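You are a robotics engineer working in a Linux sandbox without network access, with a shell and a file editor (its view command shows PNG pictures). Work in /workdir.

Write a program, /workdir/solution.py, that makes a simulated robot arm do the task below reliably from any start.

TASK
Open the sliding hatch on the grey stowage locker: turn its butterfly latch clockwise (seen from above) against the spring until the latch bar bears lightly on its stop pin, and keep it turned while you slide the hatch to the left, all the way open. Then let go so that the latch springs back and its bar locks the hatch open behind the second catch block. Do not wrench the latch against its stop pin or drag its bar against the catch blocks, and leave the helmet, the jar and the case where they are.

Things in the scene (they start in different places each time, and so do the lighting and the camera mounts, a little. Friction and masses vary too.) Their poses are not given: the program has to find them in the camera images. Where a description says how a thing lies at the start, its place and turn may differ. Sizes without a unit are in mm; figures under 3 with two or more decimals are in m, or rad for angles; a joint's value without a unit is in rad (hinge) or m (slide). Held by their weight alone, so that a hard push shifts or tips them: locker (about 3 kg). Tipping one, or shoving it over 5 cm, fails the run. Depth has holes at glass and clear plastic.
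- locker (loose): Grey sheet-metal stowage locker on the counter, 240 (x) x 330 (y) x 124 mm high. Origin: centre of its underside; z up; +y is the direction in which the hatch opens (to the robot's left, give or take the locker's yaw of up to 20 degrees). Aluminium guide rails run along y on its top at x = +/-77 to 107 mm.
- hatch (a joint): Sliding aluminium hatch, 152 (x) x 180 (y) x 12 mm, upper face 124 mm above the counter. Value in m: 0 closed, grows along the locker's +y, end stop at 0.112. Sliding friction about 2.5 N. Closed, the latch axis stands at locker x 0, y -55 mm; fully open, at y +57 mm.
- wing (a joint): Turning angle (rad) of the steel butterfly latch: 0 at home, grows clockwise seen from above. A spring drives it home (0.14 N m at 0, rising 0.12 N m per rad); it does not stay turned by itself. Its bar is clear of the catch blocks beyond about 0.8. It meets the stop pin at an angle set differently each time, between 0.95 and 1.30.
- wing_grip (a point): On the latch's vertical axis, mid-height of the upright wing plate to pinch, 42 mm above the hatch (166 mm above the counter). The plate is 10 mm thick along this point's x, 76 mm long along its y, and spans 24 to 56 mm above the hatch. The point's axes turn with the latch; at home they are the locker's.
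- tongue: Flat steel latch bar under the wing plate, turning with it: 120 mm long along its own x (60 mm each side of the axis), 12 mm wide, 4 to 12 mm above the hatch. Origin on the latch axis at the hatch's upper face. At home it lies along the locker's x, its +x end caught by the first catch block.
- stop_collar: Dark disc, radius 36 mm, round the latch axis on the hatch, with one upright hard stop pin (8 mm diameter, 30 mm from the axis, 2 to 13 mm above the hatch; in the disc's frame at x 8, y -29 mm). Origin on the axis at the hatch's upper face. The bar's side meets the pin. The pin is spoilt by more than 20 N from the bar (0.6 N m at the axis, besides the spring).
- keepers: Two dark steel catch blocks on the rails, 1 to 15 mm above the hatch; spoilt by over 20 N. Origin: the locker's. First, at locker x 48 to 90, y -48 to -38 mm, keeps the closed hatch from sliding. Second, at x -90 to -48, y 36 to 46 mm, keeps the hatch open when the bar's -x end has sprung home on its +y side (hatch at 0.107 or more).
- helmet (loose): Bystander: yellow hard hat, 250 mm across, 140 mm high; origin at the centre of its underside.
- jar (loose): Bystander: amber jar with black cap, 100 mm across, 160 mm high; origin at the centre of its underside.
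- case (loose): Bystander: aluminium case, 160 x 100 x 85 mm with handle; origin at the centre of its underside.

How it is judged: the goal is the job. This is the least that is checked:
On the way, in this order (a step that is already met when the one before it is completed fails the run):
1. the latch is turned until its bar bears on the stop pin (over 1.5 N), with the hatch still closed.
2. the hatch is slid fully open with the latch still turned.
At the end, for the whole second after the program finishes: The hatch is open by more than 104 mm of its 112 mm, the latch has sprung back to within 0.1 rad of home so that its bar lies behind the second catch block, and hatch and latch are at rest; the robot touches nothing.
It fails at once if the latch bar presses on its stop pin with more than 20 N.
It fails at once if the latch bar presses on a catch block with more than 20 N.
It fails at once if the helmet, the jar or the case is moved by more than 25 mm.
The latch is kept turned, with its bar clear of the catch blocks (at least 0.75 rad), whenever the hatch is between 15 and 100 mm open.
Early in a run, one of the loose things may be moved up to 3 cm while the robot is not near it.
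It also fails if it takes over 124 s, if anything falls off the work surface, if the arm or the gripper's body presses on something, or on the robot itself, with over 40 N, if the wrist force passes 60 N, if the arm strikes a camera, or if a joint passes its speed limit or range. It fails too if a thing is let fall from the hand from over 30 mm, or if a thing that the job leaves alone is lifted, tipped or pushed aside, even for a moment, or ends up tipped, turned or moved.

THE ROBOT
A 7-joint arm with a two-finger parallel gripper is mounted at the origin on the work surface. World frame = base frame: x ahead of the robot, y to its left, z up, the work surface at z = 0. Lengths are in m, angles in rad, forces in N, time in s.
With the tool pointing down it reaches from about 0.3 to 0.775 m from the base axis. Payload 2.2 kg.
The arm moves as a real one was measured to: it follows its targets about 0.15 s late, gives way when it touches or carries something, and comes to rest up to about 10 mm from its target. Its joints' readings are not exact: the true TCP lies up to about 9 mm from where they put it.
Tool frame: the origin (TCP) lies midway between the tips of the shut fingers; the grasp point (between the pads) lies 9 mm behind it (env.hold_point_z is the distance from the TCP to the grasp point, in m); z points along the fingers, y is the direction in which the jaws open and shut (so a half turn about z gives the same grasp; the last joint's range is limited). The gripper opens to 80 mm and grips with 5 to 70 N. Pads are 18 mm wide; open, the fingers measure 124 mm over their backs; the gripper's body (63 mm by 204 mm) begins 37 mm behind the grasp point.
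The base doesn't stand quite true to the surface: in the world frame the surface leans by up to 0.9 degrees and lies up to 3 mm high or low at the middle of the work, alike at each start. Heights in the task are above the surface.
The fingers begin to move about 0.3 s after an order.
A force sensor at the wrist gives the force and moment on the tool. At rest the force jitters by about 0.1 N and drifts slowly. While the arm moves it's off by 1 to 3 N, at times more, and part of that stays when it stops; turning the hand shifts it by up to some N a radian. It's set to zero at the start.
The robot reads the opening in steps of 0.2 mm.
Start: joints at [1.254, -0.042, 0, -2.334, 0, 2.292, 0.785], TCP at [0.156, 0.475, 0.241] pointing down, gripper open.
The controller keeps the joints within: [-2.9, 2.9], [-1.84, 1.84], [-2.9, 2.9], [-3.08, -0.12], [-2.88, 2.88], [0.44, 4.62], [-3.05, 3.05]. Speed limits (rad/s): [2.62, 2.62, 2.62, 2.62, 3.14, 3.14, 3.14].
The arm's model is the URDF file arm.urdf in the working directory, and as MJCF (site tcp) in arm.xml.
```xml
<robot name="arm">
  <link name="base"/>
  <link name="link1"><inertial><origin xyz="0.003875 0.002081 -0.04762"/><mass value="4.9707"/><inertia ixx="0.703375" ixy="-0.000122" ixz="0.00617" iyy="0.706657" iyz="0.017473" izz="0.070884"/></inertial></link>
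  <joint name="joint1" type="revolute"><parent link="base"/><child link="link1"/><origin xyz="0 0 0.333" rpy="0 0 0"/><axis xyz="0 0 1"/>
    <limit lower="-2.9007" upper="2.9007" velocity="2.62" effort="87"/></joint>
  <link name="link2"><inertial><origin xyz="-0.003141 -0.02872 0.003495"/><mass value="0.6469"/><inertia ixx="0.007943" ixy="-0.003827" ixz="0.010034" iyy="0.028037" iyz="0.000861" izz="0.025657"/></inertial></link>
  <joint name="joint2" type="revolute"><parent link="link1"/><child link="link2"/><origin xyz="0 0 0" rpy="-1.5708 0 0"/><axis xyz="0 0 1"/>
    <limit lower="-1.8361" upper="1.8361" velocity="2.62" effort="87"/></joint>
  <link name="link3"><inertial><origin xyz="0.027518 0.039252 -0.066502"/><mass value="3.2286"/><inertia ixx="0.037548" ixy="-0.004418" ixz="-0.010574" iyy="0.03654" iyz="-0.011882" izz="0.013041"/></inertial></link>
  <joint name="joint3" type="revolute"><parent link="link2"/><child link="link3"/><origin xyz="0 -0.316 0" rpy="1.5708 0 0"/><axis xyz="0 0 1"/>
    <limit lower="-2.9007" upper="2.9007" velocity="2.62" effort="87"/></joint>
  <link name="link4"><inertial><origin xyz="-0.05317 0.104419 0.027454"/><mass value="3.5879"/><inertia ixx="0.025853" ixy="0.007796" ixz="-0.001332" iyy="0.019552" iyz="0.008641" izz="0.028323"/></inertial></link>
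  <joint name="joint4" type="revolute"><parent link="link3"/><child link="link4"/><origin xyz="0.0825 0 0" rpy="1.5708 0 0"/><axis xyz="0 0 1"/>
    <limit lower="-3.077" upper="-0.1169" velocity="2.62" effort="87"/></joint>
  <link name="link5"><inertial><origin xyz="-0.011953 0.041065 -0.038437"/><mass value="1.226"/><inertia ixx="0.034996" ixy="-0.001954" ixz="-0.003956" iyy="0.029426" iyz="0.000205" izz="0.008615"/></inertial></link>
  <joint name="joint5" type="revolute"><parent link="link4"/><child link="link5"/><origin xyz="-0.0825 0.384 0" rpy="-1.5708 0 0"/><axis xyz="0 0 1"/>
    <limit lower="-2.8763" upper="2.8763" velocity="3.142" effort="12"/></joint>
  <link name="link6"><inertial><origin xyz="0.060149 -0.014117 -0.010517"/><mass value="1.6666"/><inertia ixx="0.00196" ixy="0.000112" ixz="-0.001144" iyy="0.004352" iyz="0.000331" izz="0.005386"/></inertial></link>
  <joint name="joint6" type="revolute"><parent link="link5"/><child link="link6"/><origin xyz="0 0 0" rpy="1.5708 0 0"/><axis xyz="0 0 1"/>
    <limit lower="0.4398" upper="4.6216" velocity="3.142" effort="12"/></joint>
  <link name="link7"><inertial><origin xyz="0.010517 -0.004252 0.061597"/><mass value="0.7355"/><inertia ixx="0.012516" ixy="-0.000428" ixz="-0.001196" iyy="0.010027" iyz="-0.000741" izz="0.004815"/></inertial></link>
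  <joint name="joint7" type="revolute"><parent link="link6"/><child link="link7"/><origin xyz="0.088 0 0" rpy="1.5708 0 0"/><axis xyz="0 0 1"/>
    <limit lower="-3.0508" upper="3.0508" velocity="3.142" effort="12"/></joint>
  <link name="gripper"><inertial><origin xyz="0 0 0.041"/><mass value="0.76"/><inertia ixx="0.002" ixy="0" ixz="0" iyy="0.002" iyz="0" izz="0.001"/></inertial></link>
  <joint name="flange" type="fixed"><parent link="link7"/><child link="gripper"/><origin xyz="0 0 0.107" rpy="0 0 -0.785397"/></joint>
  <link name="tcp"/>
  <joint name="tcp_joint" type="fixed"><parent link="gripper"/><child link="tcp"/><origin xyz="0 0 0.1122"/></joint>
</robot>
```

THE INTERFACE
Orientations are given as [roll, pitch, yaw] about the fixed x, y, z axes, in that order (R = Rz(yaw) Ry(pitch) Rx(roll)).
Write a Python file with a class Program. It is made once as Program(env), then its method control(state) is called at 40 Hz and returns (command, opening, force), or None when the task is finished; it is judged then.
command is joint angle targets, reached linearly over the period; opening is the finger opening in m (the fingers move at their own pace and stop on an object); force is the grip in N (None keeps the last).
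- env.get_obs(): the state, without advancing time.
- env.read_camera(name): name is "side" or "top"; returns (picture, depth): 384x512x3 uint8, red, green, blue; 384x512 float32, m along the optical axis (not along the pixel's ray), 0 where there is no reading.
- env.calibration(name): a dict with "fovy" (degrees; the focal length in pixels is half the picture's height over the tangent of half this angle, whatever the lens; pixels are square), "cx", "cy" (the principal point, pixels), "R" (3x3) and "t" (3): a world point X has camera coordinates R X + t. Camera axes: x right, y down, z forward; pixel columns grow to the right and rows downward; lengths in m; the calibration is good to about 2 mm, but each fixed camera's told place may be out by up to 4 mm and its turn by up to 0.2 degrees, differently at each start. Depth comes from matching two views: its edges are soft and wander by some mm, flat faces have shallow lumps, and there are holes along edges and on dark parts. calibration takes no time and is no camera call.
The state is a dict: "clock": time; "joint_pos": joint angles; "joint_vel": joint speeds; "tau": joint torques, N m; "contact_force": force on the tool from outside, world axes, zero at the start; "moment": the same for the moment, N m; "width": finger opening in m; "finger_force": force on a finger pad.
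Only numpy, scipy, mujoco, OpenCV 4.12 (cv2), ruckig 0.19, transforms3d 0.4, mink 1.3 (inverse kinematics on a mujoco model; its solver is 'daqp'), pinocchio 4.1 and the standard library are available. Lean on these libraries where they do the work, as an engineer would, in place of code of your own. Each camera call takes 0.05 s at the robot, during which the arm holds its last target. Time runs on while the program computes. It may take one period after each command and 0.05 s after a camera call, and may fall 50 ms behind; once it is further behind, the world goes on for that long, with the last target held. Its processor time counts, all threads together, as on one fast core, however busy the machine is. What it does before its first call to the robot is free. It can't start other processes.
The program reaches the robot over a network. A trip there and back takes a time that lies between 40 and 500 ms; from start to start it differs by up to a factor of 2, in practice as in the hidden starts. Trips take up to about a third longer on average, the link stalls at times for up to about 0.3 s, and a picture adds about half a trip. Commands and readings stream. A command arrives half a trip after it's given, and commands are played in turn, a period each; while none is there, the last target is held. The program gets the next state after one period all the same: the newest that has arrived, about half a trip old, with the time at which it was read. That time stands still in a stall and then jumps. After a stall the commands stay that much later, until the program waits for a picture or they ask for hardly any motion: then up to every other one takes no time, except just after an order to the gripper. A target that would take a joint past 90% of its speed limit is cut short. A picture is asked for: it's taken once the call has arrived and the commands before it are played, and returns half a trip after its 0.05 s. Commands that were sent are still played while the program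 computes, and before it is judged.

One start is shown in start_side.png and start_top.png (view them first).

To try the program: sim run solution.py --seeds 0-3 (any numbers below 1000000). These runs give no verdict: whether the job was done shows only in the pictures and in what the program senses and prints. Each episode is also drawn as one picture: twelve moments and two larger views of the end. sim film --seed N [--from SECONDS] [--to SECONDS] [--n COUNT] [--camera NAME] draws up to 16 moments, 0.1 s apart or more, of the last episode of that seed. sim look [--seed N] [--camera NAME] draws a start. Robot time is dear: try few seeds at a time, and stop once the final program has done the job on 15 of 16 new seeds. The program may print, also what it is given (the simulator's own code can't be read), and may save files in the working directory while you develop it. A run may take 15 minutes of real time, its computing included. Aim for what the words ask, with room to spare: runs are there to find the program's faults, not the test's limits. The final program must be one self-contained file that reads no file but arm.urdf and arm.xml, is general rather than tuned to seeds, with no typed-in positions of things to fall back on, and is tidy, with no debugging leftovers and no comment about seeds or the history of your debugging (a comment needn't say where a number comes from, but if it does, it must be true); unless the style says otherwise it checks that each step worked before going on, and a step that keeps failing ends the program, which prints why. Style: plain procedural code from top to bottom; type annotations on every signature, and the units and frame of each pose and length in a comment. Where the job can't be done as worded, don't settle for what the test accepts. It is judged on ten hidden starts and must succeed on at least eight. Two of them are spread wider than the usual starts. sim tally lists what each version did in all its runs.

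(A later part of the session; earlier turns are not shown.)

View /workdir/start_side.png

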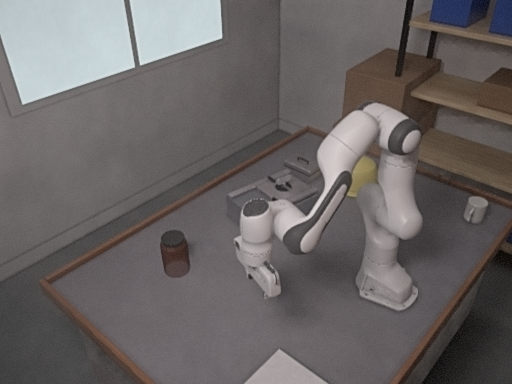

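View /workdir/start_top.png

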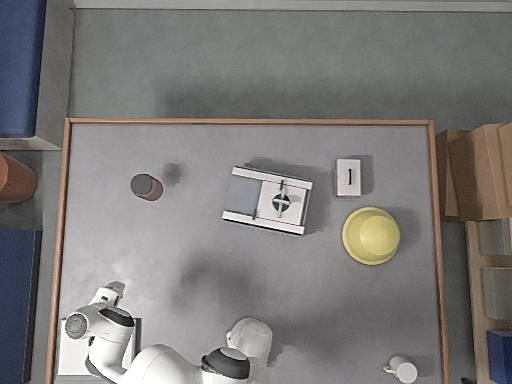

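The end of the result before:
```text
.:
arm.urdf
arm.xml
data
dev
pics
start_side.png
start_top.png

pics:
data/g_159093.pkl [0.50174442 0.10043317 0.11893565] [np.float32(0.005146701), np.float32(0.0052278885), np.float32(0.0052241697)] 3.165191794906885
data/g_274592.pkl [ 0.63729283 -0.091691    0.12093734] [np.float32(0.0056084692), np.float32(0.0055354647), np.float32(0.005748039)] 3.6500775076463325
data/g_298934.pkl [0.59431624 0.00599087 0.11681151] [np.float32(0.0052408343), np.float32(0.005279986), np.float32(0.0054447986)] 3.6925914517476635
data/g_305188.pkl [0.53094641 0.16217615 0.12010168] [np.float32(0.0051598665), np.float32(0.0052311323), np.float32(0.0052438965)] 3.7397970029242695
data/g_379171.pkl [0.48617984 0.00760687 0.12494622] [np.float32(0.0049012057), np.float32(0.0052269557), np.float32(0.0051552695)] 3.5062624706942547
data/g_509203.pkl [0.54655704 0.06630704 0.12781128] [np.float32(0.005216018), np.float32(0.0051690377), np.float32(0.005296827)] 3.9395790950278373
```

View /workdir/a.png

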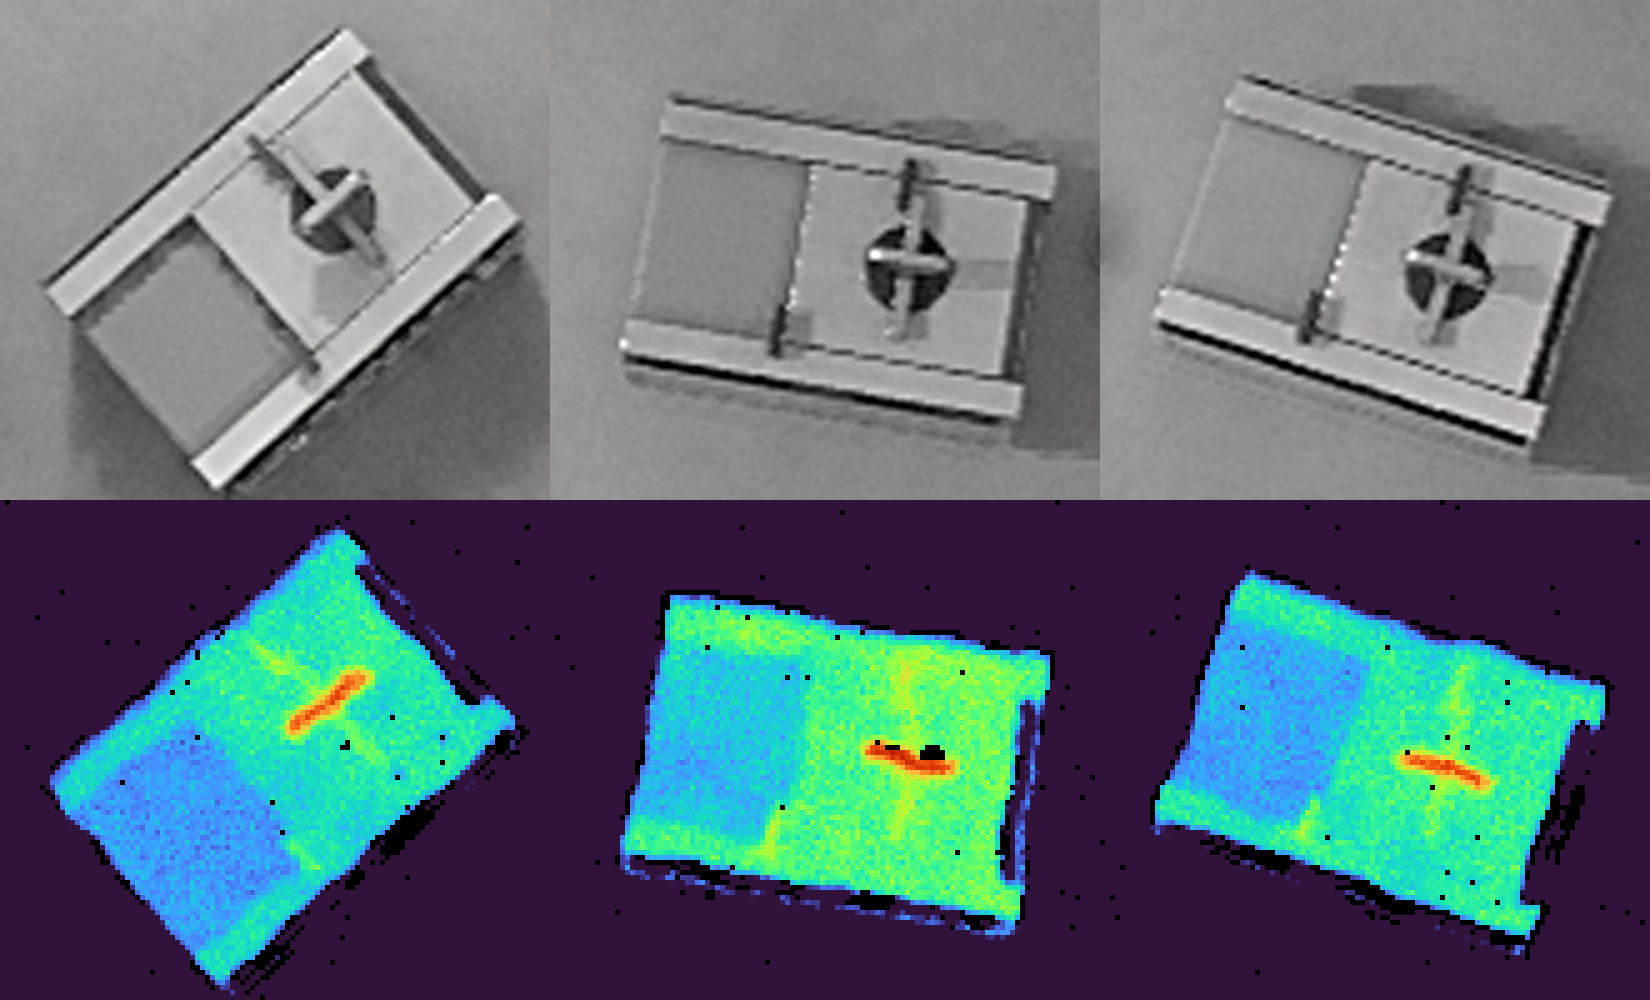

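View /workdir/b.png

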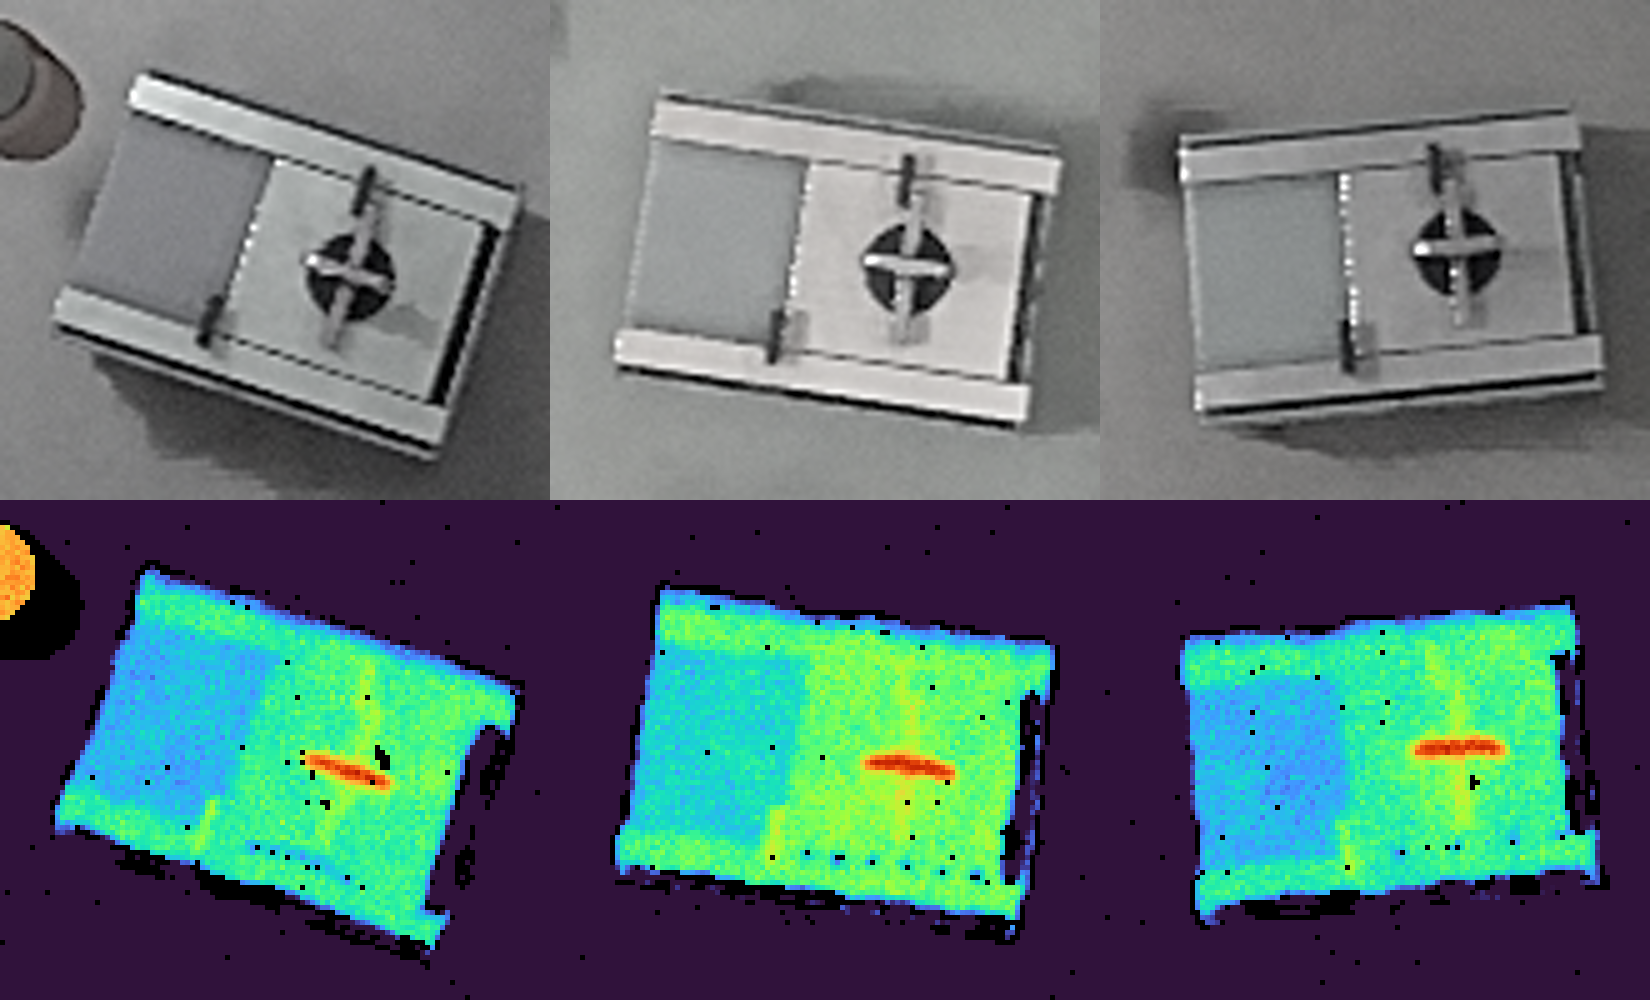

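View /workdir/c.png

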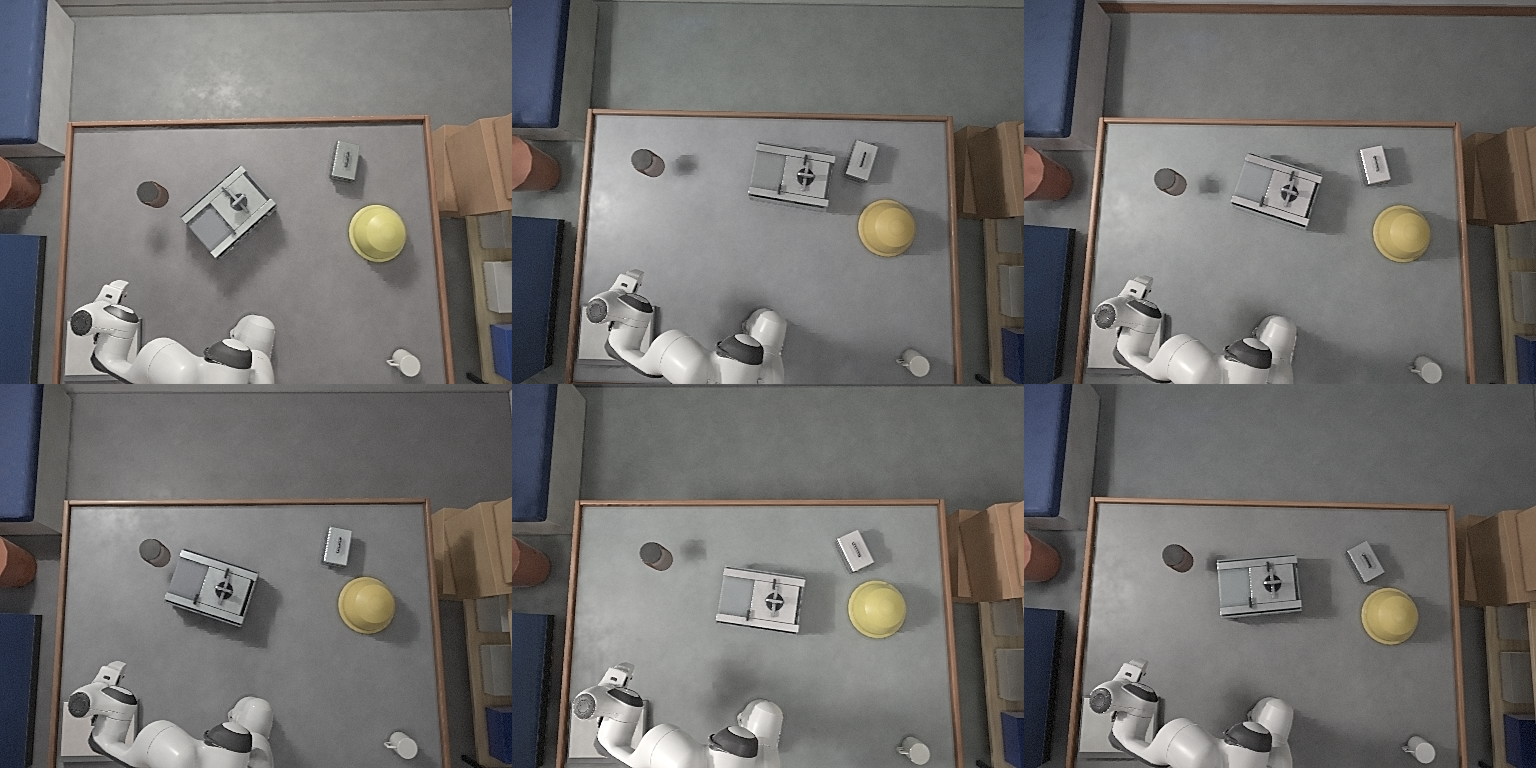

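```bash
cd /workdir; cat > dev/vision.py <<'E'
from dataclasses import dataclass
import cv2
import numpy as np
from scipy.ndimage import map_coordinates
from scipy.optimize import minimize
from scipy.spatial.transform import Rotation
HATCH_Z=0.124; AXIS_Y=-0.055
class StepFailed(Exception): pass

@dataclass
class View:
    shade: np.ndarray
    points: np.ndarray
    hidden: np.ndarray
    projection: np.ndarray

def make_view(picture, depth, cal):
    focal = depth.shape[0] / 2 / np.tan(np.radians(cal["fovy"]) / 2)
    lens = np.array([[focal, 0, cal["cx"]], [0, focal, cal["cy"]], [0, 0, 1]])
    rows, cols = np.indices(depth.shape)
    rays = np.dstack([cols, rows, np.ones_like(rows)]) @ np.linalg.inv(lens).T
    points = (rays * depth[..., None] - cal["t"]) @ cal["R"]
    points[depth == 0] = np.nan
    grey = cv2.cvtColor(picture, cv2.COLOR_RGB2GRAY).astype(np.float32)
    shade = np.log(cv2.GaussianBlur(grey, (0, 0), 0.7) + 30)
    hidden = cv2.dilate((points[..., 2] > 0.21).astype(np.uint8), np.ones((9, 9), np.uint8))
    return View(shade, points, hidden, lens @ np.column_stack([cal["R"], cal["t"]]))

def fit_counter(view):
    p = view.points[::3, ::3].reshape(-1, 3)
    p = p[(p[:, 0] > 0.2) & (p[:, 0] < 0.8) & (abs(p[:, 1]) < 0.6)]
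    basis = np.column_stack([p[:, :2], np.ones(len(p))])
    plane = np.zeros(3)
    for band in (0.03, 0.015, 0.01):
        near = abs(p[:, 2] - basis @ plane) < band
        plane = np.linalg.lstsq(basis[near], p[near, 2], rcond=None)[0]
    return plane

def outline(view, plane):
    p = view.points
    height = p[..., 2] - p[..., :2] @ plane[:2] - plane[2]
    top = ((height > 0.098) & (height < 0.2) & (p[..., 0] > 0.15)).astype(np.uint8)
    top = cv2.morphologyEx(cv2.medianBlur(top, 3), cv2.MORPH_OPEN, np.ones((5, 5), np.uint8))
    count, labels = cv2.connectedComponents(top)
    for label in range(1, count):
        xy = p[(labels == label) & (height > 0.098)][:, :2].astype(np.float32)
        if len(xy) < 1500: continue
        centre, size, degrees = cv2.minAreaRect(xy)
        print('  size',size,len(xy))
        yaw = np.radians(degrees) + (np.pi / 2 if size[0] > size[1] else 0)
        if abs(min(size) - 0.23) < 0.035 and abs(max(size) - 0.33) < 0.035:
            return np.array([*centre, (yaw + np.pi / 2) % np.pi - np.pi / 2])

def sample(view, pts):
    h = pts @ view.projection[:, :3].T + view.projection[:, 3]
    at = [h[..., 1] / h[..., 2], h[..., 0] / h[..., 2]]
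    return map_coordinates(np.where(view.hidden, np.nan, view.shade), at, order=1, cval=np.nan)

def body_edges():
    pairs = []
    for side in (-1, 1):
        for y in np.linspace(-0.155, 0.155, 40):
            pairs.append([[side * 0.104, y, HATCH_Z], [side * 0.110, y, HATCH_Z]])
        for y in np.linspace(0.06, 0.155, 13):
            pairs.append([[side * 0.080, y, HATCH_Z], [side * 0.074, y, HATCH_Z]])
        for x in np.linspace(0.082, 0.102, 5):
            for end in (-1, 1):
                pairs.append([[side * x, end * 0.162, HATCH_Z], [side * x, end * 0.168, HATCH_Z]])
    for side, y in ((1, -0.043), (-1, 0.041)):
        for x in np.linspace(0.054, 0.086, 6):
            for dy in (-0.009, 0.009):
                pairs.append([[side * x, y + dy, HATCH_Z + 0.015], [side * x, y, HATCH_Z + 0.015]])
    return np.array(pairs)
def collar_edges():
    pairs=[]
    for a in np.linspace(0,2*np.pi,48,endpoint=False):
        if abs(np.sin(2*a))>0.6:
            pairs.append([[r*np.cos(a),AXIS_Y+r*np.sin(a),HATCH_Z+.002] for r in (.039,.033)])
    return np.array(pairs)
def frame(pose,plane):
    R=(Rotation.from_rotvec([plane[1],-plane[0],0])*Rotation.from_rotvec([0,0,pose[2]])).as_matrix()
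    return R,np.array([pose[0],pose[1],plane@[pose[0],pose[1],1]])
def score(view,pose,plane,E):
    R,t=frame(pose,plane); s=sample(view,E@R.T+t); return np.nansum(np.tanh((s[:,0]-s[:,1])/.4))
def refine(view,pose,plane,E):
    r=minimize(lambda p:-score(view,p,plane,E),pose,method='Nelder-Mead',options=dict(initial_simplex=pose+np.vstack([np.zeros(3),np.diag([.003,.003,.02])]),xatol=1e-4,fatol=1e-2))
    return r.x,-r.fun/len(E)
if __name__=='__main__':
    import pickle,glob
    np.set_printoptions(precision=4,suppress=True)
    out=[]
    for fn in sorted(glob.glob('data/g_*')):
        d=pickle.load(open(fn,'rb'))
        for k in (0,3):
            v=make_view(*d['top'][k],d['caltop']); pl=fit_counter(v); p0=outline(v,pl)
            E=np.vstack([body_edges(),collar_edges()])
            p,s=refine(v,p0,pl,E); pb,sb=refine(v,p,pl,body_edges())
            print(fn,pl,round(pl@[.55,0,1],4),p0,p,round(s,2),pb-p,round(sb,2))
        R,t=frame(p,pl); X,Y=np.mgrid[.14:-.14:-.0007,.19:-.19:-.0007]
        im=np.exp(sample(v,np.dstack([X,Y,X*0+HATCH_Z])@R.T+t))-30; im=cv2.cvtColor(im.astype('uint8'),8)
        for e in E:
            for q,c in zip(e,((0,255,0),(0,0,255))): cv2.circle(im,(round((.19-q[1])/.0007),round((.14-q[0])/.0007)),1,c,-1)
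        out.append(im)
    cv2.imwrite('a.png',np.vstack([np.hstack(out[:3]),np.hstack(out[3:])]))
E
python dev/vision.py
```

View /workdir/a.png

```text
  size (0.22536039352416992, 0.32666072249412537) 3938
data/g_159093.pkl [ 0.0014 -0.0064 -0.0076] -0.0068 [0.5047 0.1006 0.7075] [0.4999 0.0951 0.7105] 0.76 [-0.     -0.0001 -0.0004] 0.76
  size (0.2247999906539917, 0.32554832100868225) 3973
data/g_159093.pkl [ 0.0012 -0.0065 -0.0072] -0.0065 [0.504  0.1009 0.7123] [0.4999 0.0951 0.7104] 0.76 [-0.0001 -0.     -0.0005] 0.76
  size (0.3287065923213959, 0.22537101805210114) 3819
data/g_274592.pkl [ 0.0041 -0.0126 -0.0032] -0.0009 [ 0.6382 -0.1051 -0.1516] [ 0.6315 -0.1044 -0.1483] 0.7 [-0.0002  0.     -0.001 ] 0.68
  size (0.33219486474990845, 0.2265925407409668) 3882
data/g_274592.pkl [ 0.0032 -0.0122 -0.0027] -0.0009 [ 0.6384 -0.1041 -0.1516] [ 0.6315 -0.1044 -0.1482] 0.7 [-0.0002  0.0001 -0.0012] 0.68
  size (0.3303030729293823, 0.22656111419200897) 3803
data/g_298934.pkl [ 0.0013 -0.0104 -0.0045] -0.0037 [ 0.5984  0.0023 -0.2889] [ 0.5901 -0.0013 -0.2977] 0.72 [-0.0003 -0.0002 -0.0014] 0.69
  size (0.3299517333507538, 0.2269907295703888) 3811
data/g_298934.pkl [ 0.0023 -0.0098 -0.0052] -0.0039 [ 0.5983  0.0011 -0.295 ] [ 0.5902 -0.0013 -0.2975] 0.72 [-0.0003 -0.0002 -0.0016] 0.7
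  size (0.3277375400066376, 0.222781240940094) 3914
data/g_305188.pkl [ 0.0035 -0.01   -0.0016] 0.0003 [ 0.5311  0.1552 -0.3306] [ 0.5268  0.1522 -0.3262] 0.84 [-0.0001 -0.0002 -0.0002] 0.82
  size (0.3291512131690979, 0.22258837521076202) 3914
data/g_305188.pkl [ 0.0031 -0.0095 -0.0014] 0.0003 [ 0.5313  0.1538 -0.3228] [ 0.5267  0.1523 -0.326 ] 0.84 [-0.0001 -0.0001 -0.0001] 0.83
  size (0.32302236557006836, 0.22366410493850708) 4069
data/g_379171.pkl [ 0.0028 -0.0086  0.003 ] 0.0045 [ 0.4856  0.0002 -0.1563] [ 0.48   -0.0034 -0.1519] 0.76 [-0.0001 -0.     -0.0005] 0.74
  size (0.32074496150016785, 0.22355152666568756) 4059
data/g_379171.pkl [ 0.0026 -0.0084  0.0032] 0.0046 [ 0.4856 -0.     -0.1554] [ 0.48   -0.0033 -0.1519] 0.76 [-0.     -0.     -0.0003] 0.74
  size (0.22767096757888794, 0.33290138840675354) 3933
data/g_509203.pkl [ 0.0058 -0.0107 -0.0049] -0.0017 [0.55   0.0581 0.1009] [0.5547 0.0551 0.0975] 0.16 [0.0025 0.0008 0.0126] 0.15
  size (0.22539453208446503, 0.3301798105239868) 3943
data/g_509203.pkl [ 0.0054 -0.0102 -0.0046] -0.0016 [0.5474 0.0592 0.1075] [0.5419 0.054  0.1074] 0.73 [-0.0002  0.     -0.0005] 0.72
```

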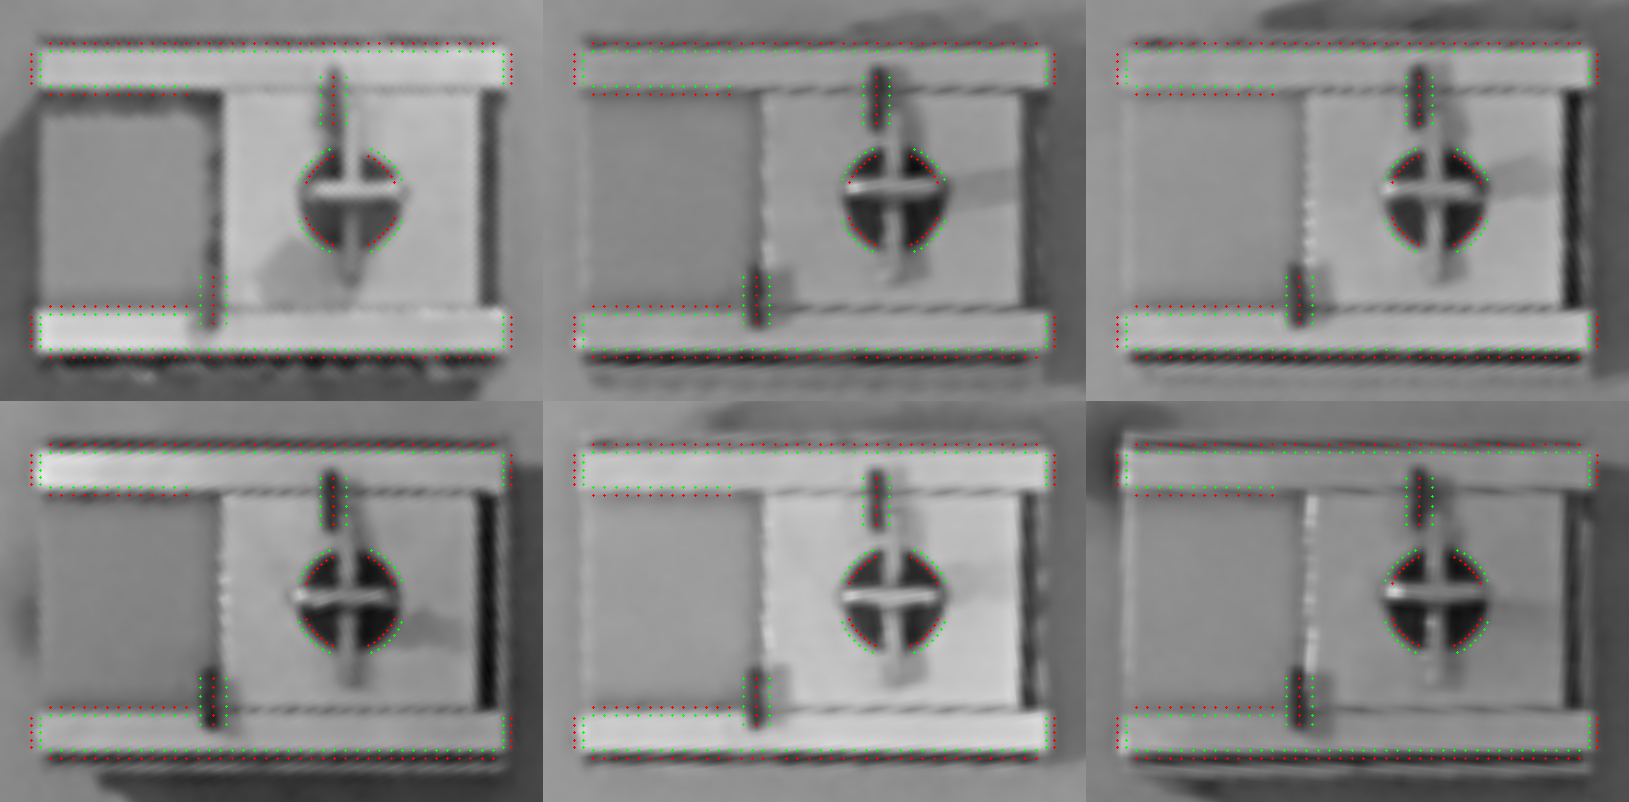

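```bash
cd /workdir; sed '/^if __name__/,$d' dev/vision.py > dev/exp.py; cat >> dev/exp.py <<'E'
import mujoco, mink, pickle
class Program:
    def __init__(s,env):
        s.env=env; s.m=mujoco.MjModel.from_xml_path('arm.xml'); s.c=mink.Configuration(s.m); s.f=mink.Configuration(s.m)
        s.task=mink.FrameTask('tcp','site',1.,.5); s.post=mink.PostureTask(s.m,np.array([0,0,.01,0,0,0,0])); s.post.set_target(np.zeros(7))
        s.g=s.run(); s.log=[]; s.open=.08; s.F=20; s.tag=''
    def control(s,st):
        s.st=st; r=next(s.g,None)
        if r is None or len(s.log)%400==0: pickle.dump(s.log,open('data/exp.pkl','wb'))
        return r
    def meas(s):
        s.f.update(s.st['joint_pos']); T=s.f.get_transform_frame_to_world('tcp','site'); R=s.R.T@T.rotation().as_matrix()
        return np.r_[s.R.T@(T.translation()-s.t),np.arctan2(R[1,0],R[0,0])]
    def send(s,p):
        s.p=p
        s.task.set_target(mink.SE3.from_rotation_and_translation(mink.SO3.from_matrix(s.R@Rotation.from_euler('xyz',[np.pi,0,p[3]]).as_matrix()),s.R@p[:3]+s.t))
        for _ in range(2): s.c.integrate_inplace(mink.solve_ik(s.c,[s.task,s.post],1.,'daqp',1e-6),1.)
        s.log.append(dict(s.st,p=p.copy(),m=s.meas(),q=s.c.q.copy(),F=s.R.T@s.st['contact_force'],M=s.R.T@s.st['moment'],tag=s.tag))
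        yield s.c.q.copy(),s.open,s.F
    def go(s,p,T,lin=False):
        a=s.p.copy(); n=int(T*40)
        for i in range(1,n+1):
            u=i/n; u=u if lin else u**3*(10-15*u+6*u*u)
            yield from s.send(a+(np.array(p)-a)*u)
    def run(s):
        v=make_view(*s.env.read_camera('top'),s.env.calibration('top')); pl=fit_counter(v)
        p,sc=refine(v,outline(v,pl)-[.005,.003,0],pl,np.vstack([body_edges(),collar_edges()])); print(p,sc)
        s.R,s.t=frame(p,pl); s.c.update(s.st['joint_pos']); s.p=s.meas()
        h=np.array([0,-.055,.22,np.pi/2]); d=lambda *a:s.p+np.array(a)
        yield from s.go(h,4); yield from s.go(h,2)
        for v in ([.02,0,0,0],[0,.02,0,0],[0,0,.02,0]):
            yield from s.go(h+v,3,True); yield from s.go(s.p,1); yield from s.go(h,3,True); yield from s.go(s.p,1)
        yield from s.go(d(0,0,0,-1.2),6,True); yield from s.go(s.p,1)
        yield from s.go(d(0,.11,0,0),6,True); yield from s.go(s.p,1)
        yield from s.go(h,3); yield from s.go(s.p,1)
        h[2]=.159
        yield from s.go(h,2); yield from s.go(s.p,1)
        yield from s.go(s.p+h-s.meas(),1); yield from s.go(s.p,1)
        s.open=0;s.F=8; yield from s.go(s.p,3)
        for F in (8,25,60):
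          s.F=F
          for i in range(80): yield from s.send(d(s.log[-1]['F'][0]*.0003/40,0,0,0))
        for v in ([.004,0,0,0],[-.004,0,0,0],[0,-.004,0,0],[0,0,-.004,0]):
            a=s.p.copy()
            yield from s.go(a+v,2,True); yield from s.go(s.p,.5); yield from s.go(a,2,True); yield from s.go(s.p,.5)
        for i in range(560):
            yield from s.send(d(s.log[-1]['F'][0]*.0003/40,0,0,-.1/40))
            if abs(s.log[-1]['M'][2])>.5: break
        yield from s.go(s.p,2)
        for w in np.linspace(.008,.08,120):
            s.open=w; yield from s.send(s.p)
        yield from s.go(s.p,2)
E
sim run dev/exp.py --seeds 0
cat > dev/pl.py <<'E'
import pickle,sys,numpy as np,cv2
L=pickle.load(open(sys.argv[1],'rb')); A=lambda k:np.array([l[k] for l in L])
t=np.arange(len(L))/40
t0=float(sys.argv[2]) if len(sys.argv)>2 else 0; t1=float(sys.argv[3]) if len(sys.argv)>3 else t[-1]
k=(t>=t0)&(t<=t1)
P=[('meas-cmd mm/mrad',(A('m')-A('p'))*1000,20),('meas mm',(A('m')[:,:3]-[0,-.055,.16])*1000,125),('yaw',np.c_[A('m')[:,3],A('p')[:,3]],3),('F',A('F'),30),('M',A('M'),1.5),('qerr mrad',(A('joint_pos')-A('q'))*1000,40),('w,ff',np.c_[A('width')*1000,A('finger_force')],90)]
C=[(0,0,220),(0,160,0),(220,0,0),(0,0,0),(200,0,200),(0,180,200),(180,180,0)]
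W,H=1700,190; out=[]
for n,Y,lim in P:
    Y=np.clip(Y[k],-lim,lim); lo,hi=Y.min(),Y.max()+1e-9; im=np.full((H,W,3),255,'uint8')
    fx=lambda x:50+(x-t0)/(t1-t0)*(W-60); fy=lambda y:H-15-(y-lo)/(hi-lo)*(H-25)
    st=10**np.floor(np.log10((hi-lo)/2)); st*=1 if (hi-lo)/st<8 else 2 if (hi-lo)/st<16 else 5
    for y in np.arange(np.ceil(lo/st)*st,hi,st): cv2.line(im,(50,int(fy(y))),(W,int(fy(y))),(220,)*3); cv2.putText(im,'%g'%round(y,4),(2,int(fy(y))+4),0,.4,(0,0,0))
    for x in np.arange(np.ceil(t0),t1,5 if t1-t0>50 else 2): cv2.line(im,(int(fx(x)),0),(int(fx(x)),H),(220,)*3); cv2.putText(im,'%g'%x,(int(fx(x)),H-2),0,.4,(0,0,0))
    for j in range(Y.shape[1]): cv2.polylines(im,[np.c_[fx(t[k]),fy(Y[:,j])].astype('int32')],False,C[j])
    cv2.putText(im,n,(60,14),0,.5,(0,0,0)); im[-1]=0; out.append(im)
cv2.imwrite('a.png',np.vstack(out))
E
python dev/pl.py data/exp.pkl; ls pics
```

View /workdir/a.png

```text
seed 0: ran (105.1 s, 0.38 s of it while the program computed)
  peaks (forces smoothed over 0.04 s; joint_speed as a share of its limit): {'wrist_N': 8.86, 'joint_speed': 0.29}
  printed:
      size (0.32302236557006836, 0.22366410493850708) 4069
    [ 0.4799795  -0.00339126 -0.15195324] 0.7625086923663535
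seed 0 drawn, picture: /workdir/pics/film_7_0.png
1 run
film_7_0.png
```

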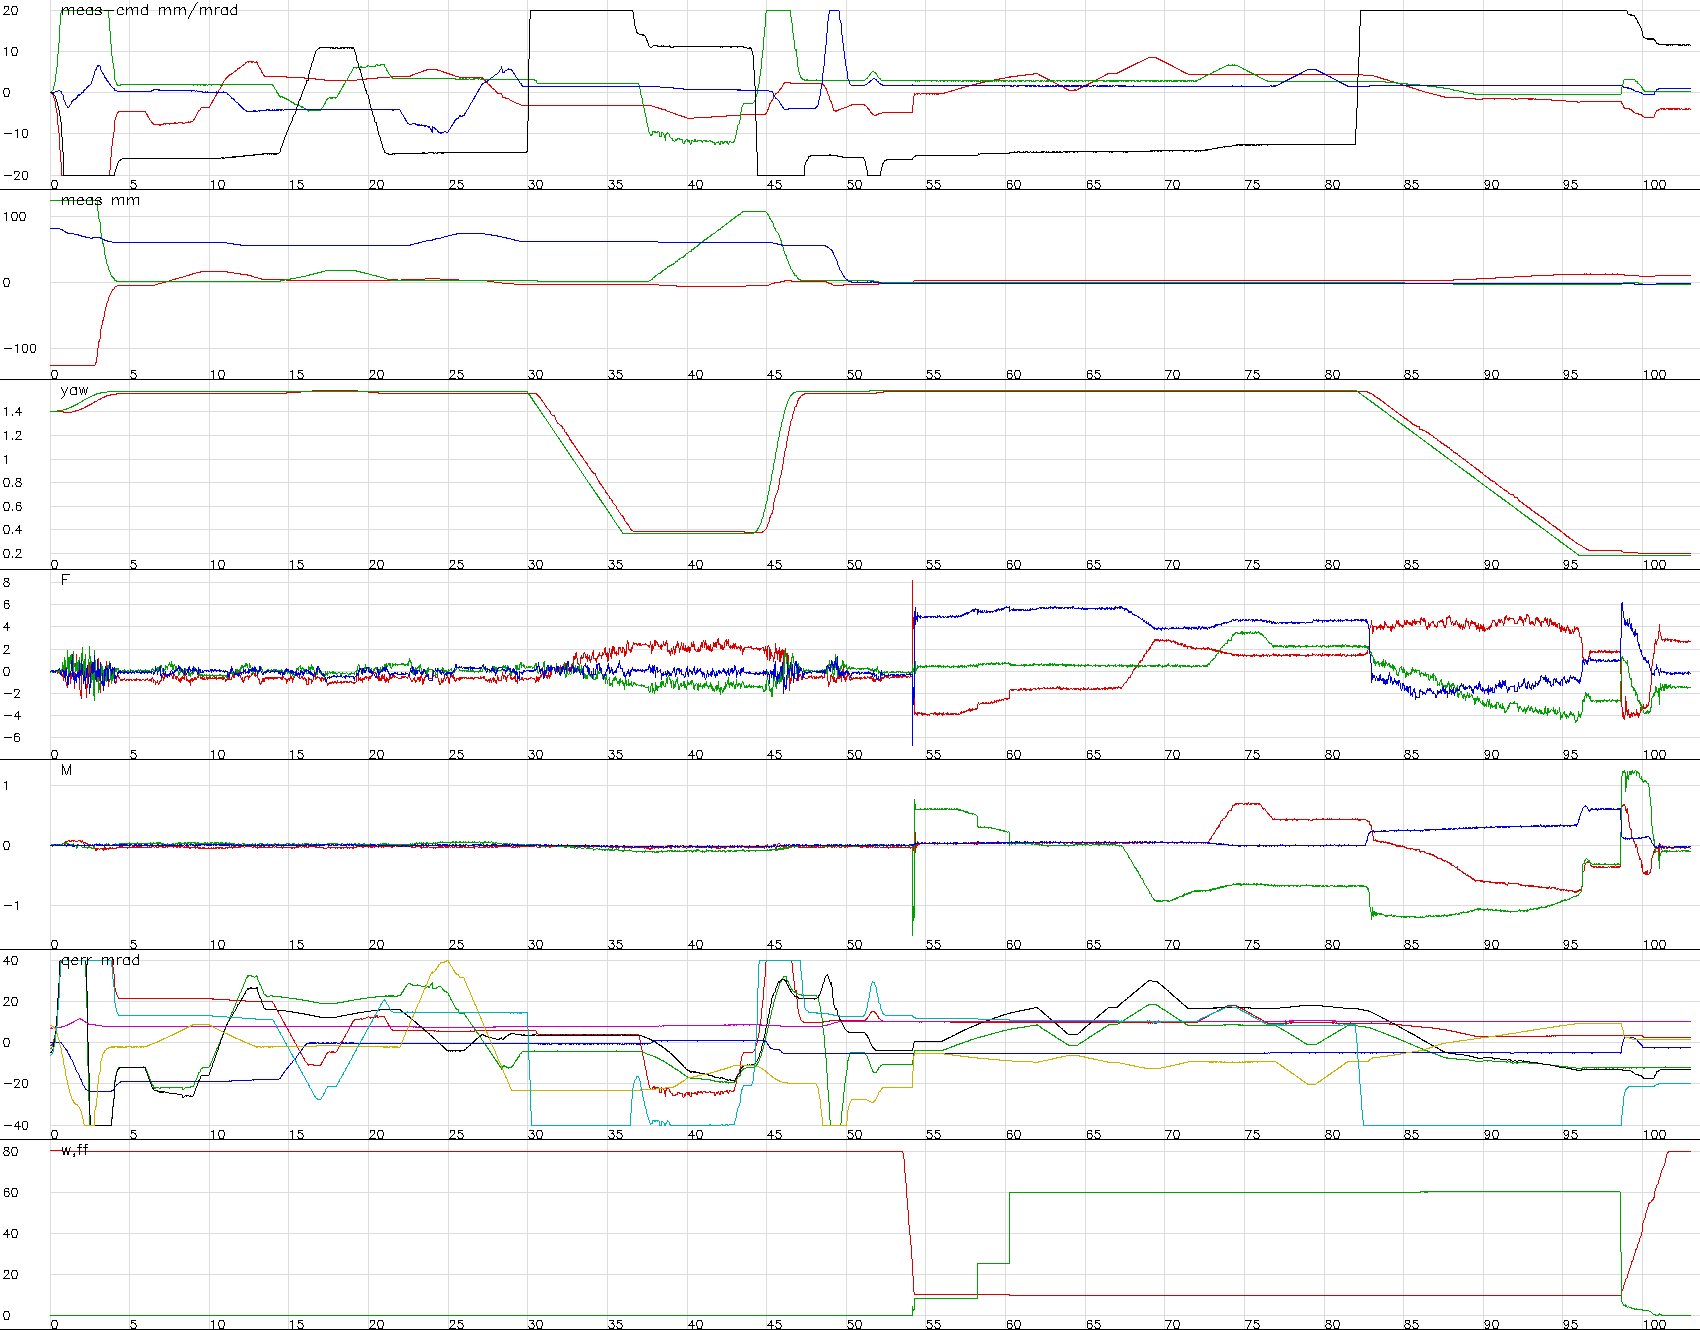

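```bash
cd /workdir; python dev/pl.py data/exp.pkl 80 103; python - <<'E'
import pickle,numpy as np
np.set_printoptions(precision=3,suppress=True,linewidth=200)
L=pickle.load(open('data/exp.pkl','rb'))
for i in [2100,2200]+list(range(3260,3800,40))+list(range(3800,3880,4))+list(range(3930,4100,10)):
    l=L[i];print(i/40,round(l['clock'],2),round(np.pi/2-l['p'][3],3),round(np.pi/2-l['m'][3],3),l['m'][:3]*1000,l['F'],l['M'],round(l['width'],4))
A=lambda k:np.array([l[k] for l in L])
e=A('q')-A('joint_pos');tau=A('tau')
for a,b in ((2660,2775),(2870,2980),(3070,3185)): print((tau[b-4:b].mean(0)-tau[a-4:a].mean(0))/(e[b-6]-e[a-6]), e[b-6]-e[a-6])
print(A('M')[1150:1500:30])
E
```

View /workdir/pics/film_7_0.png

```text
52.5 52.77 -0.016 0.001 [ -1.963 -55.105 158.985] [-0.565 -0.055 -0.416] [-0.036  0.006  0.003] 0.0799
55.0 55.27 -0.016 -0.0 [  2.615 -55.121 158.923] [-3.833  0.428  4.891] [0.042 0.604 0.029] 0.0099
81.5 81.88 -0.016 -0.003 [  2.348 -55.21  158.8  ] [1.511 2.251 4.553] [ 0.431 -0.682 -0.005] 0.0097
82.5 82.89 0.037 -0.003 [  2.34  -55.202 158.789] [1.389 2.266 4.575] [ 0.435 -0.682 -0.005] 0.0097
83.5 83.88 0.137 0.064 [  2.656 -55.277 158.925] [ 3.961  0.618 -0.498] [ 0.068 -1.154  0.233] 0.0097
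84.5 84.89 0.237 0.165 [  2.681 -55.563 158.923] [ 4.122  0.261 -0.988] [-0.001 -1.179  0.25 ] 0.0097
85.5 85.9 0.337 0.266 [  2.735 -55.967 158.93 ] [ 4.308  0.06  -1.991] [-0.054 -1.191  0.252] 0.0097
86.5 86.9 0.437 0.346 [  2.866 -56.306 158.934] [ 4.059 -0.308 -1.72 ] [-0.136 -1.183  0.251] 0.0097
87.5 87.9 0.537 0.446 [  3.157 -56.818 158.947] [ 4.337 -1.332 -1.395] [-0.254 -1.184  0.262] 0.0097
88.5 88.88 0.637 0.543 [  4.197 -57.568 158.954] [ 4.251 -2.035 -1.693] [-0.409 -1.145  0.283] 0.0097
89.5 89.9 0.737 0.646 [  5.214 -58.366 158.955] [ 4.379 -2.884 -1.421] [-0.606 -1.075  0.288] 0.0097
90.5 90.95 0.837 0.751 [  6.528 -58.436 158.971] [ 4.024 -2.884 -1.567] [-0.619 -1.077  0.309] 0.0097
91.5 91.9 0.937 0.845 [  7.747 -58.396 158.97 ] [ 4.737 -3.478 -1.754] [-0.666 -1.102  0.314] 0.0097
92.5 92.95 1.037 0.948 [  9.181 -58.404 158.984] [ 4.167 -3.526 -1.016] [-0.668 -1.098  0.314] 0.0097
93.5 93.95 1.137 1.048 [ 10.429 -58.393 159.004] [ 4.56  -3.465 -0.865] [-0.692 -1.054  0.317] 0.0097
94.5 94.94 1.237 1.147 [ 11.507 -58.349 159.016] [ 4.043 -3.592 -0.843] [-0.712 -0.973  0.318] 0.0097
95.0 95.45 1.287 1.197 [ 11.98  -58.344 159.006] [ 4.067 -3.894 -0.743] [-0.744 -0.918  0.335] 0.0097
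95.1 95.56 1.297 1.208 [ 12.098 -58.355 159.035] [ 3.901 -3.679 -0.579] [-0.742 -0.911  0.322] 0.0097
95.2 95.66 1.307 1.218 [ 12.15  -58.344 159.016] [ 3.654 -4.284 -1.088] [-0.752 -0.915  0.323] 0.0097
95.3 95.76 1.317 1.228 [ 12.248 -58.331 159.026] [ 4.081 -4.028 -0.736] [-0.751 -0.906  0.33 ] 0.0097
95.4 95.86 1.327 1.238 [ 12.321 -58.347 159.01 ] [ 3.766 -3.889 -0.908] [-0.755 -0.9    0.325] 0.0097
95.5 95.96 1.337 1.248 [ 12.42  -58.352 159.034] [ 3.581 -3.67  -0.532] [-0.761 -0.885  0.32 ] 0.0097
95.6 96.05 1.347 1.257 [ 12.481 -58.344 159.008] [ 3.771 -3.943 -0.527] [-0.766 -0.866  0.328] 0.0097
95.7 96.14 1.357 1.266 [ 12.544 -58.321 159.014] [ 3.541 -4.019 -0.553] [-0.766 -0.85   0.335] 0.0097
95.8 96.26 1.367 1.278 [ 12.639 -58.339 159.015] [ 3.833 -4.651 -0.614] [-0.787 -0.86   0.344] 0.0097
95.9 96.36 1.377 1.288 [ 12.705 -58.331 159.015] [ 3.905 -4.447 -0.887] [-0.773 -0.846  0.363] 0.0097
96.0 96.44 1.384 1.295 [ 12.773 -58.316 159.029] [ 3.703 -3.637 -0.91 ] [-0.759 -0.821  0.429] 0.0097
96.1 96.53 1.384 1.302 [ 12.817 -58.328 159.023] [ 3.029 -3.975 -0.674] [-0.743 -0.79   0.509] 0.0097
96.2 96.65 1.384 1.31 [ 12.867 -58.338 159.03 ] [ 2.223 -3.605 -0.039] [-0.65  -0.588  0.593] 0.0097
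96.3 96.76 1.384 1.319 [ 12.868 -58.328 159.022] [ 0.926 -2.696  0.95 ] [-0.434 -0.301  0.636] 0.0097
96.4 96.85 1.384 1.326 [ 12.87  -58.326 159.034] [ 0.837 -2.163  0.893] [-0.318 -0.251  0.663] 0.0097
96.5 96.94 1.384 1.334 [ 12.851 -58.32  159.014] [ 0.979 -2.337  0.846] [-0.283 -0.226  0.646] 0.0097
96.6 97.06 1.384 1.343 [ 12.86  -58.348 159.019] [ 1.066 -1.983  1.163] [-0.273 -0.261  0.59 ] 0.0097
96.7 97.14 1.384 1.346 [ 12.877 -58.321 159.026] [ 1.831 -2.244  1.217] [-0.287 -0.283  0.582] 0.0097
96.8 97.25 1.384 1.348 [ 12.867 -58.369 159.031] [ 1.744 -2.613  1.034] [-0.351 -0.312  0.608] 0.0097
96.9 97.36 1.384 1.348 [ 12.857 -58.332 159.015] [ 1.761 -2.639  0.949] [-0.368 -0.318  0.605] 0.0097
98.25 98.71 1.384 1.348 [ 12.867 -58.344 159.027] [ 1.8   -2.62   0.891] [-0.361 -0.311  0.604] 0.0097
98.5 98.96 1.384 1.348 [ 12.859 -58.303 159.02 ] [ 1.812 -2.669  1.052] [-0.363 -0.31   0.592] 0.0097
98.75 99.21 1.384 1.358 [ 12.118 -55.953 158.752] [-4.084  1.177  5.571] [0.661 1.24  0.125] 0.0126
99.0 99.44 1.384 1.364 [ 11.209 -54.758 158.398] [-3.227  0.67   4.394] [0.55  1.096 0.111] 0.0178
99.25 99.69 1.384 1.365 [ 10.95  -54.77  158.225] [-3.926 -0.681  3.995] [0.284 1.186 0.111] 0.0238
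99.5 99.95 1.384 1.366 [ 10.19  -54.87  157.662] [-3.972 -1.718  3.366] [0.047 1.218 0.115] 0.0298
99.75 100.21 1.384 1.368 [  9.874 -55.792 157.389] [-3.844 -2.637  2.293] [-0.178  1.204  0.127] 0.0354
100.0 100.58 1.384 1.371 [  9.305 -57.276 156.903] [-3.468 -3.39   1.365] [-0.439  1.085  0.139] 0.0445
100.25 100.82 1.384 1.371 [  9.082 -57.632 156.716] [-3.251 -3.701  0.938] [-0.46   1.062  0.135] 0.0501
100.5 101.08 1.384 1.371 [  9.027 -57.635 156.663] [-1.559 -3.298  0.152] [-0.41   0.732  0.11 ] 0.0551
100.75 101.32 1.384 1.372 [  9.671 -57.651 157.171] [ 2.076 -2.078 -0.339] [-0.096  0.075  0.005] 0.0592
101.0 101.54 1.384 1.372 [ 10.886 -57.623 158.118] [ 2.957 -1.533  0.09 ] [-0.038 -0.108 -0.033] 0.0646
101.25 101.8 1.384 1.373 [ 11.109 -57.623 158.185] [ 2.777 -1.267 -0.002] [-0.017 -0.108 -0.028] 0.0708
101.5 102.07 1.384 1.373 [ 11.109 -57.619 158.155] [ 2.901 -1.564 -0.251] [-0.053 -0.114 -0.033] 0.0772
101.75 102.32 1.384 1.373 [ 11.109 -57.601 158.163] [ 2.759 -1.233 -0.136] [-0.029 -0.105 -0.037] 0.0799
102.0 102.53 1.384 1.373 [ 11.105 -57.599 158.157] [ 2.757 -1.355 -0.264] [-0.038 -0.097 -0.022] 0.0799
102.25 102.83 1.384 1.373 [ 11.12  -57.591 158.178] [ 2.743 -1.387 -0.109] [-0.032 -0.087 -0.019] 0.0799
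[  204.924    16.164 -8914.76    125.022   273.471   -74.719    12.094] [ 0.    -0.01  -0.    -0.014 -0.     0.003  0.001]
[   207.738     59.5   127956.536   -172.788   1966.8      353.685      9.684] [-0.008 -0.    -0.    -0.     0.     0.    -0.007]
[-1079.306   187.951 -6512.754   773.567   -61.379     4.279     8.571] [-0.     0.009 -0.    -0.001 -0.     0.011  0.   ]
[[-0.022  0.023  0.001]
 [-0.02   0.009 -0.001]
 [-0.013  0.006  0.002]
 [-0.024 -0.02   0.003]
 [-0.024 -0.021 -0.003]
 [-0.014 -0.013  0.004]
 [-0.012 -0.035 -0.012]
 [-0.022 -0.049 -0.012]
 [-0.013 -0.072 -0.014]
 [-0.023 -0.071 -0.014]
 [-0.03  -0.089 -0.016]
 [-0.043 -0.108 -0.028]]
```

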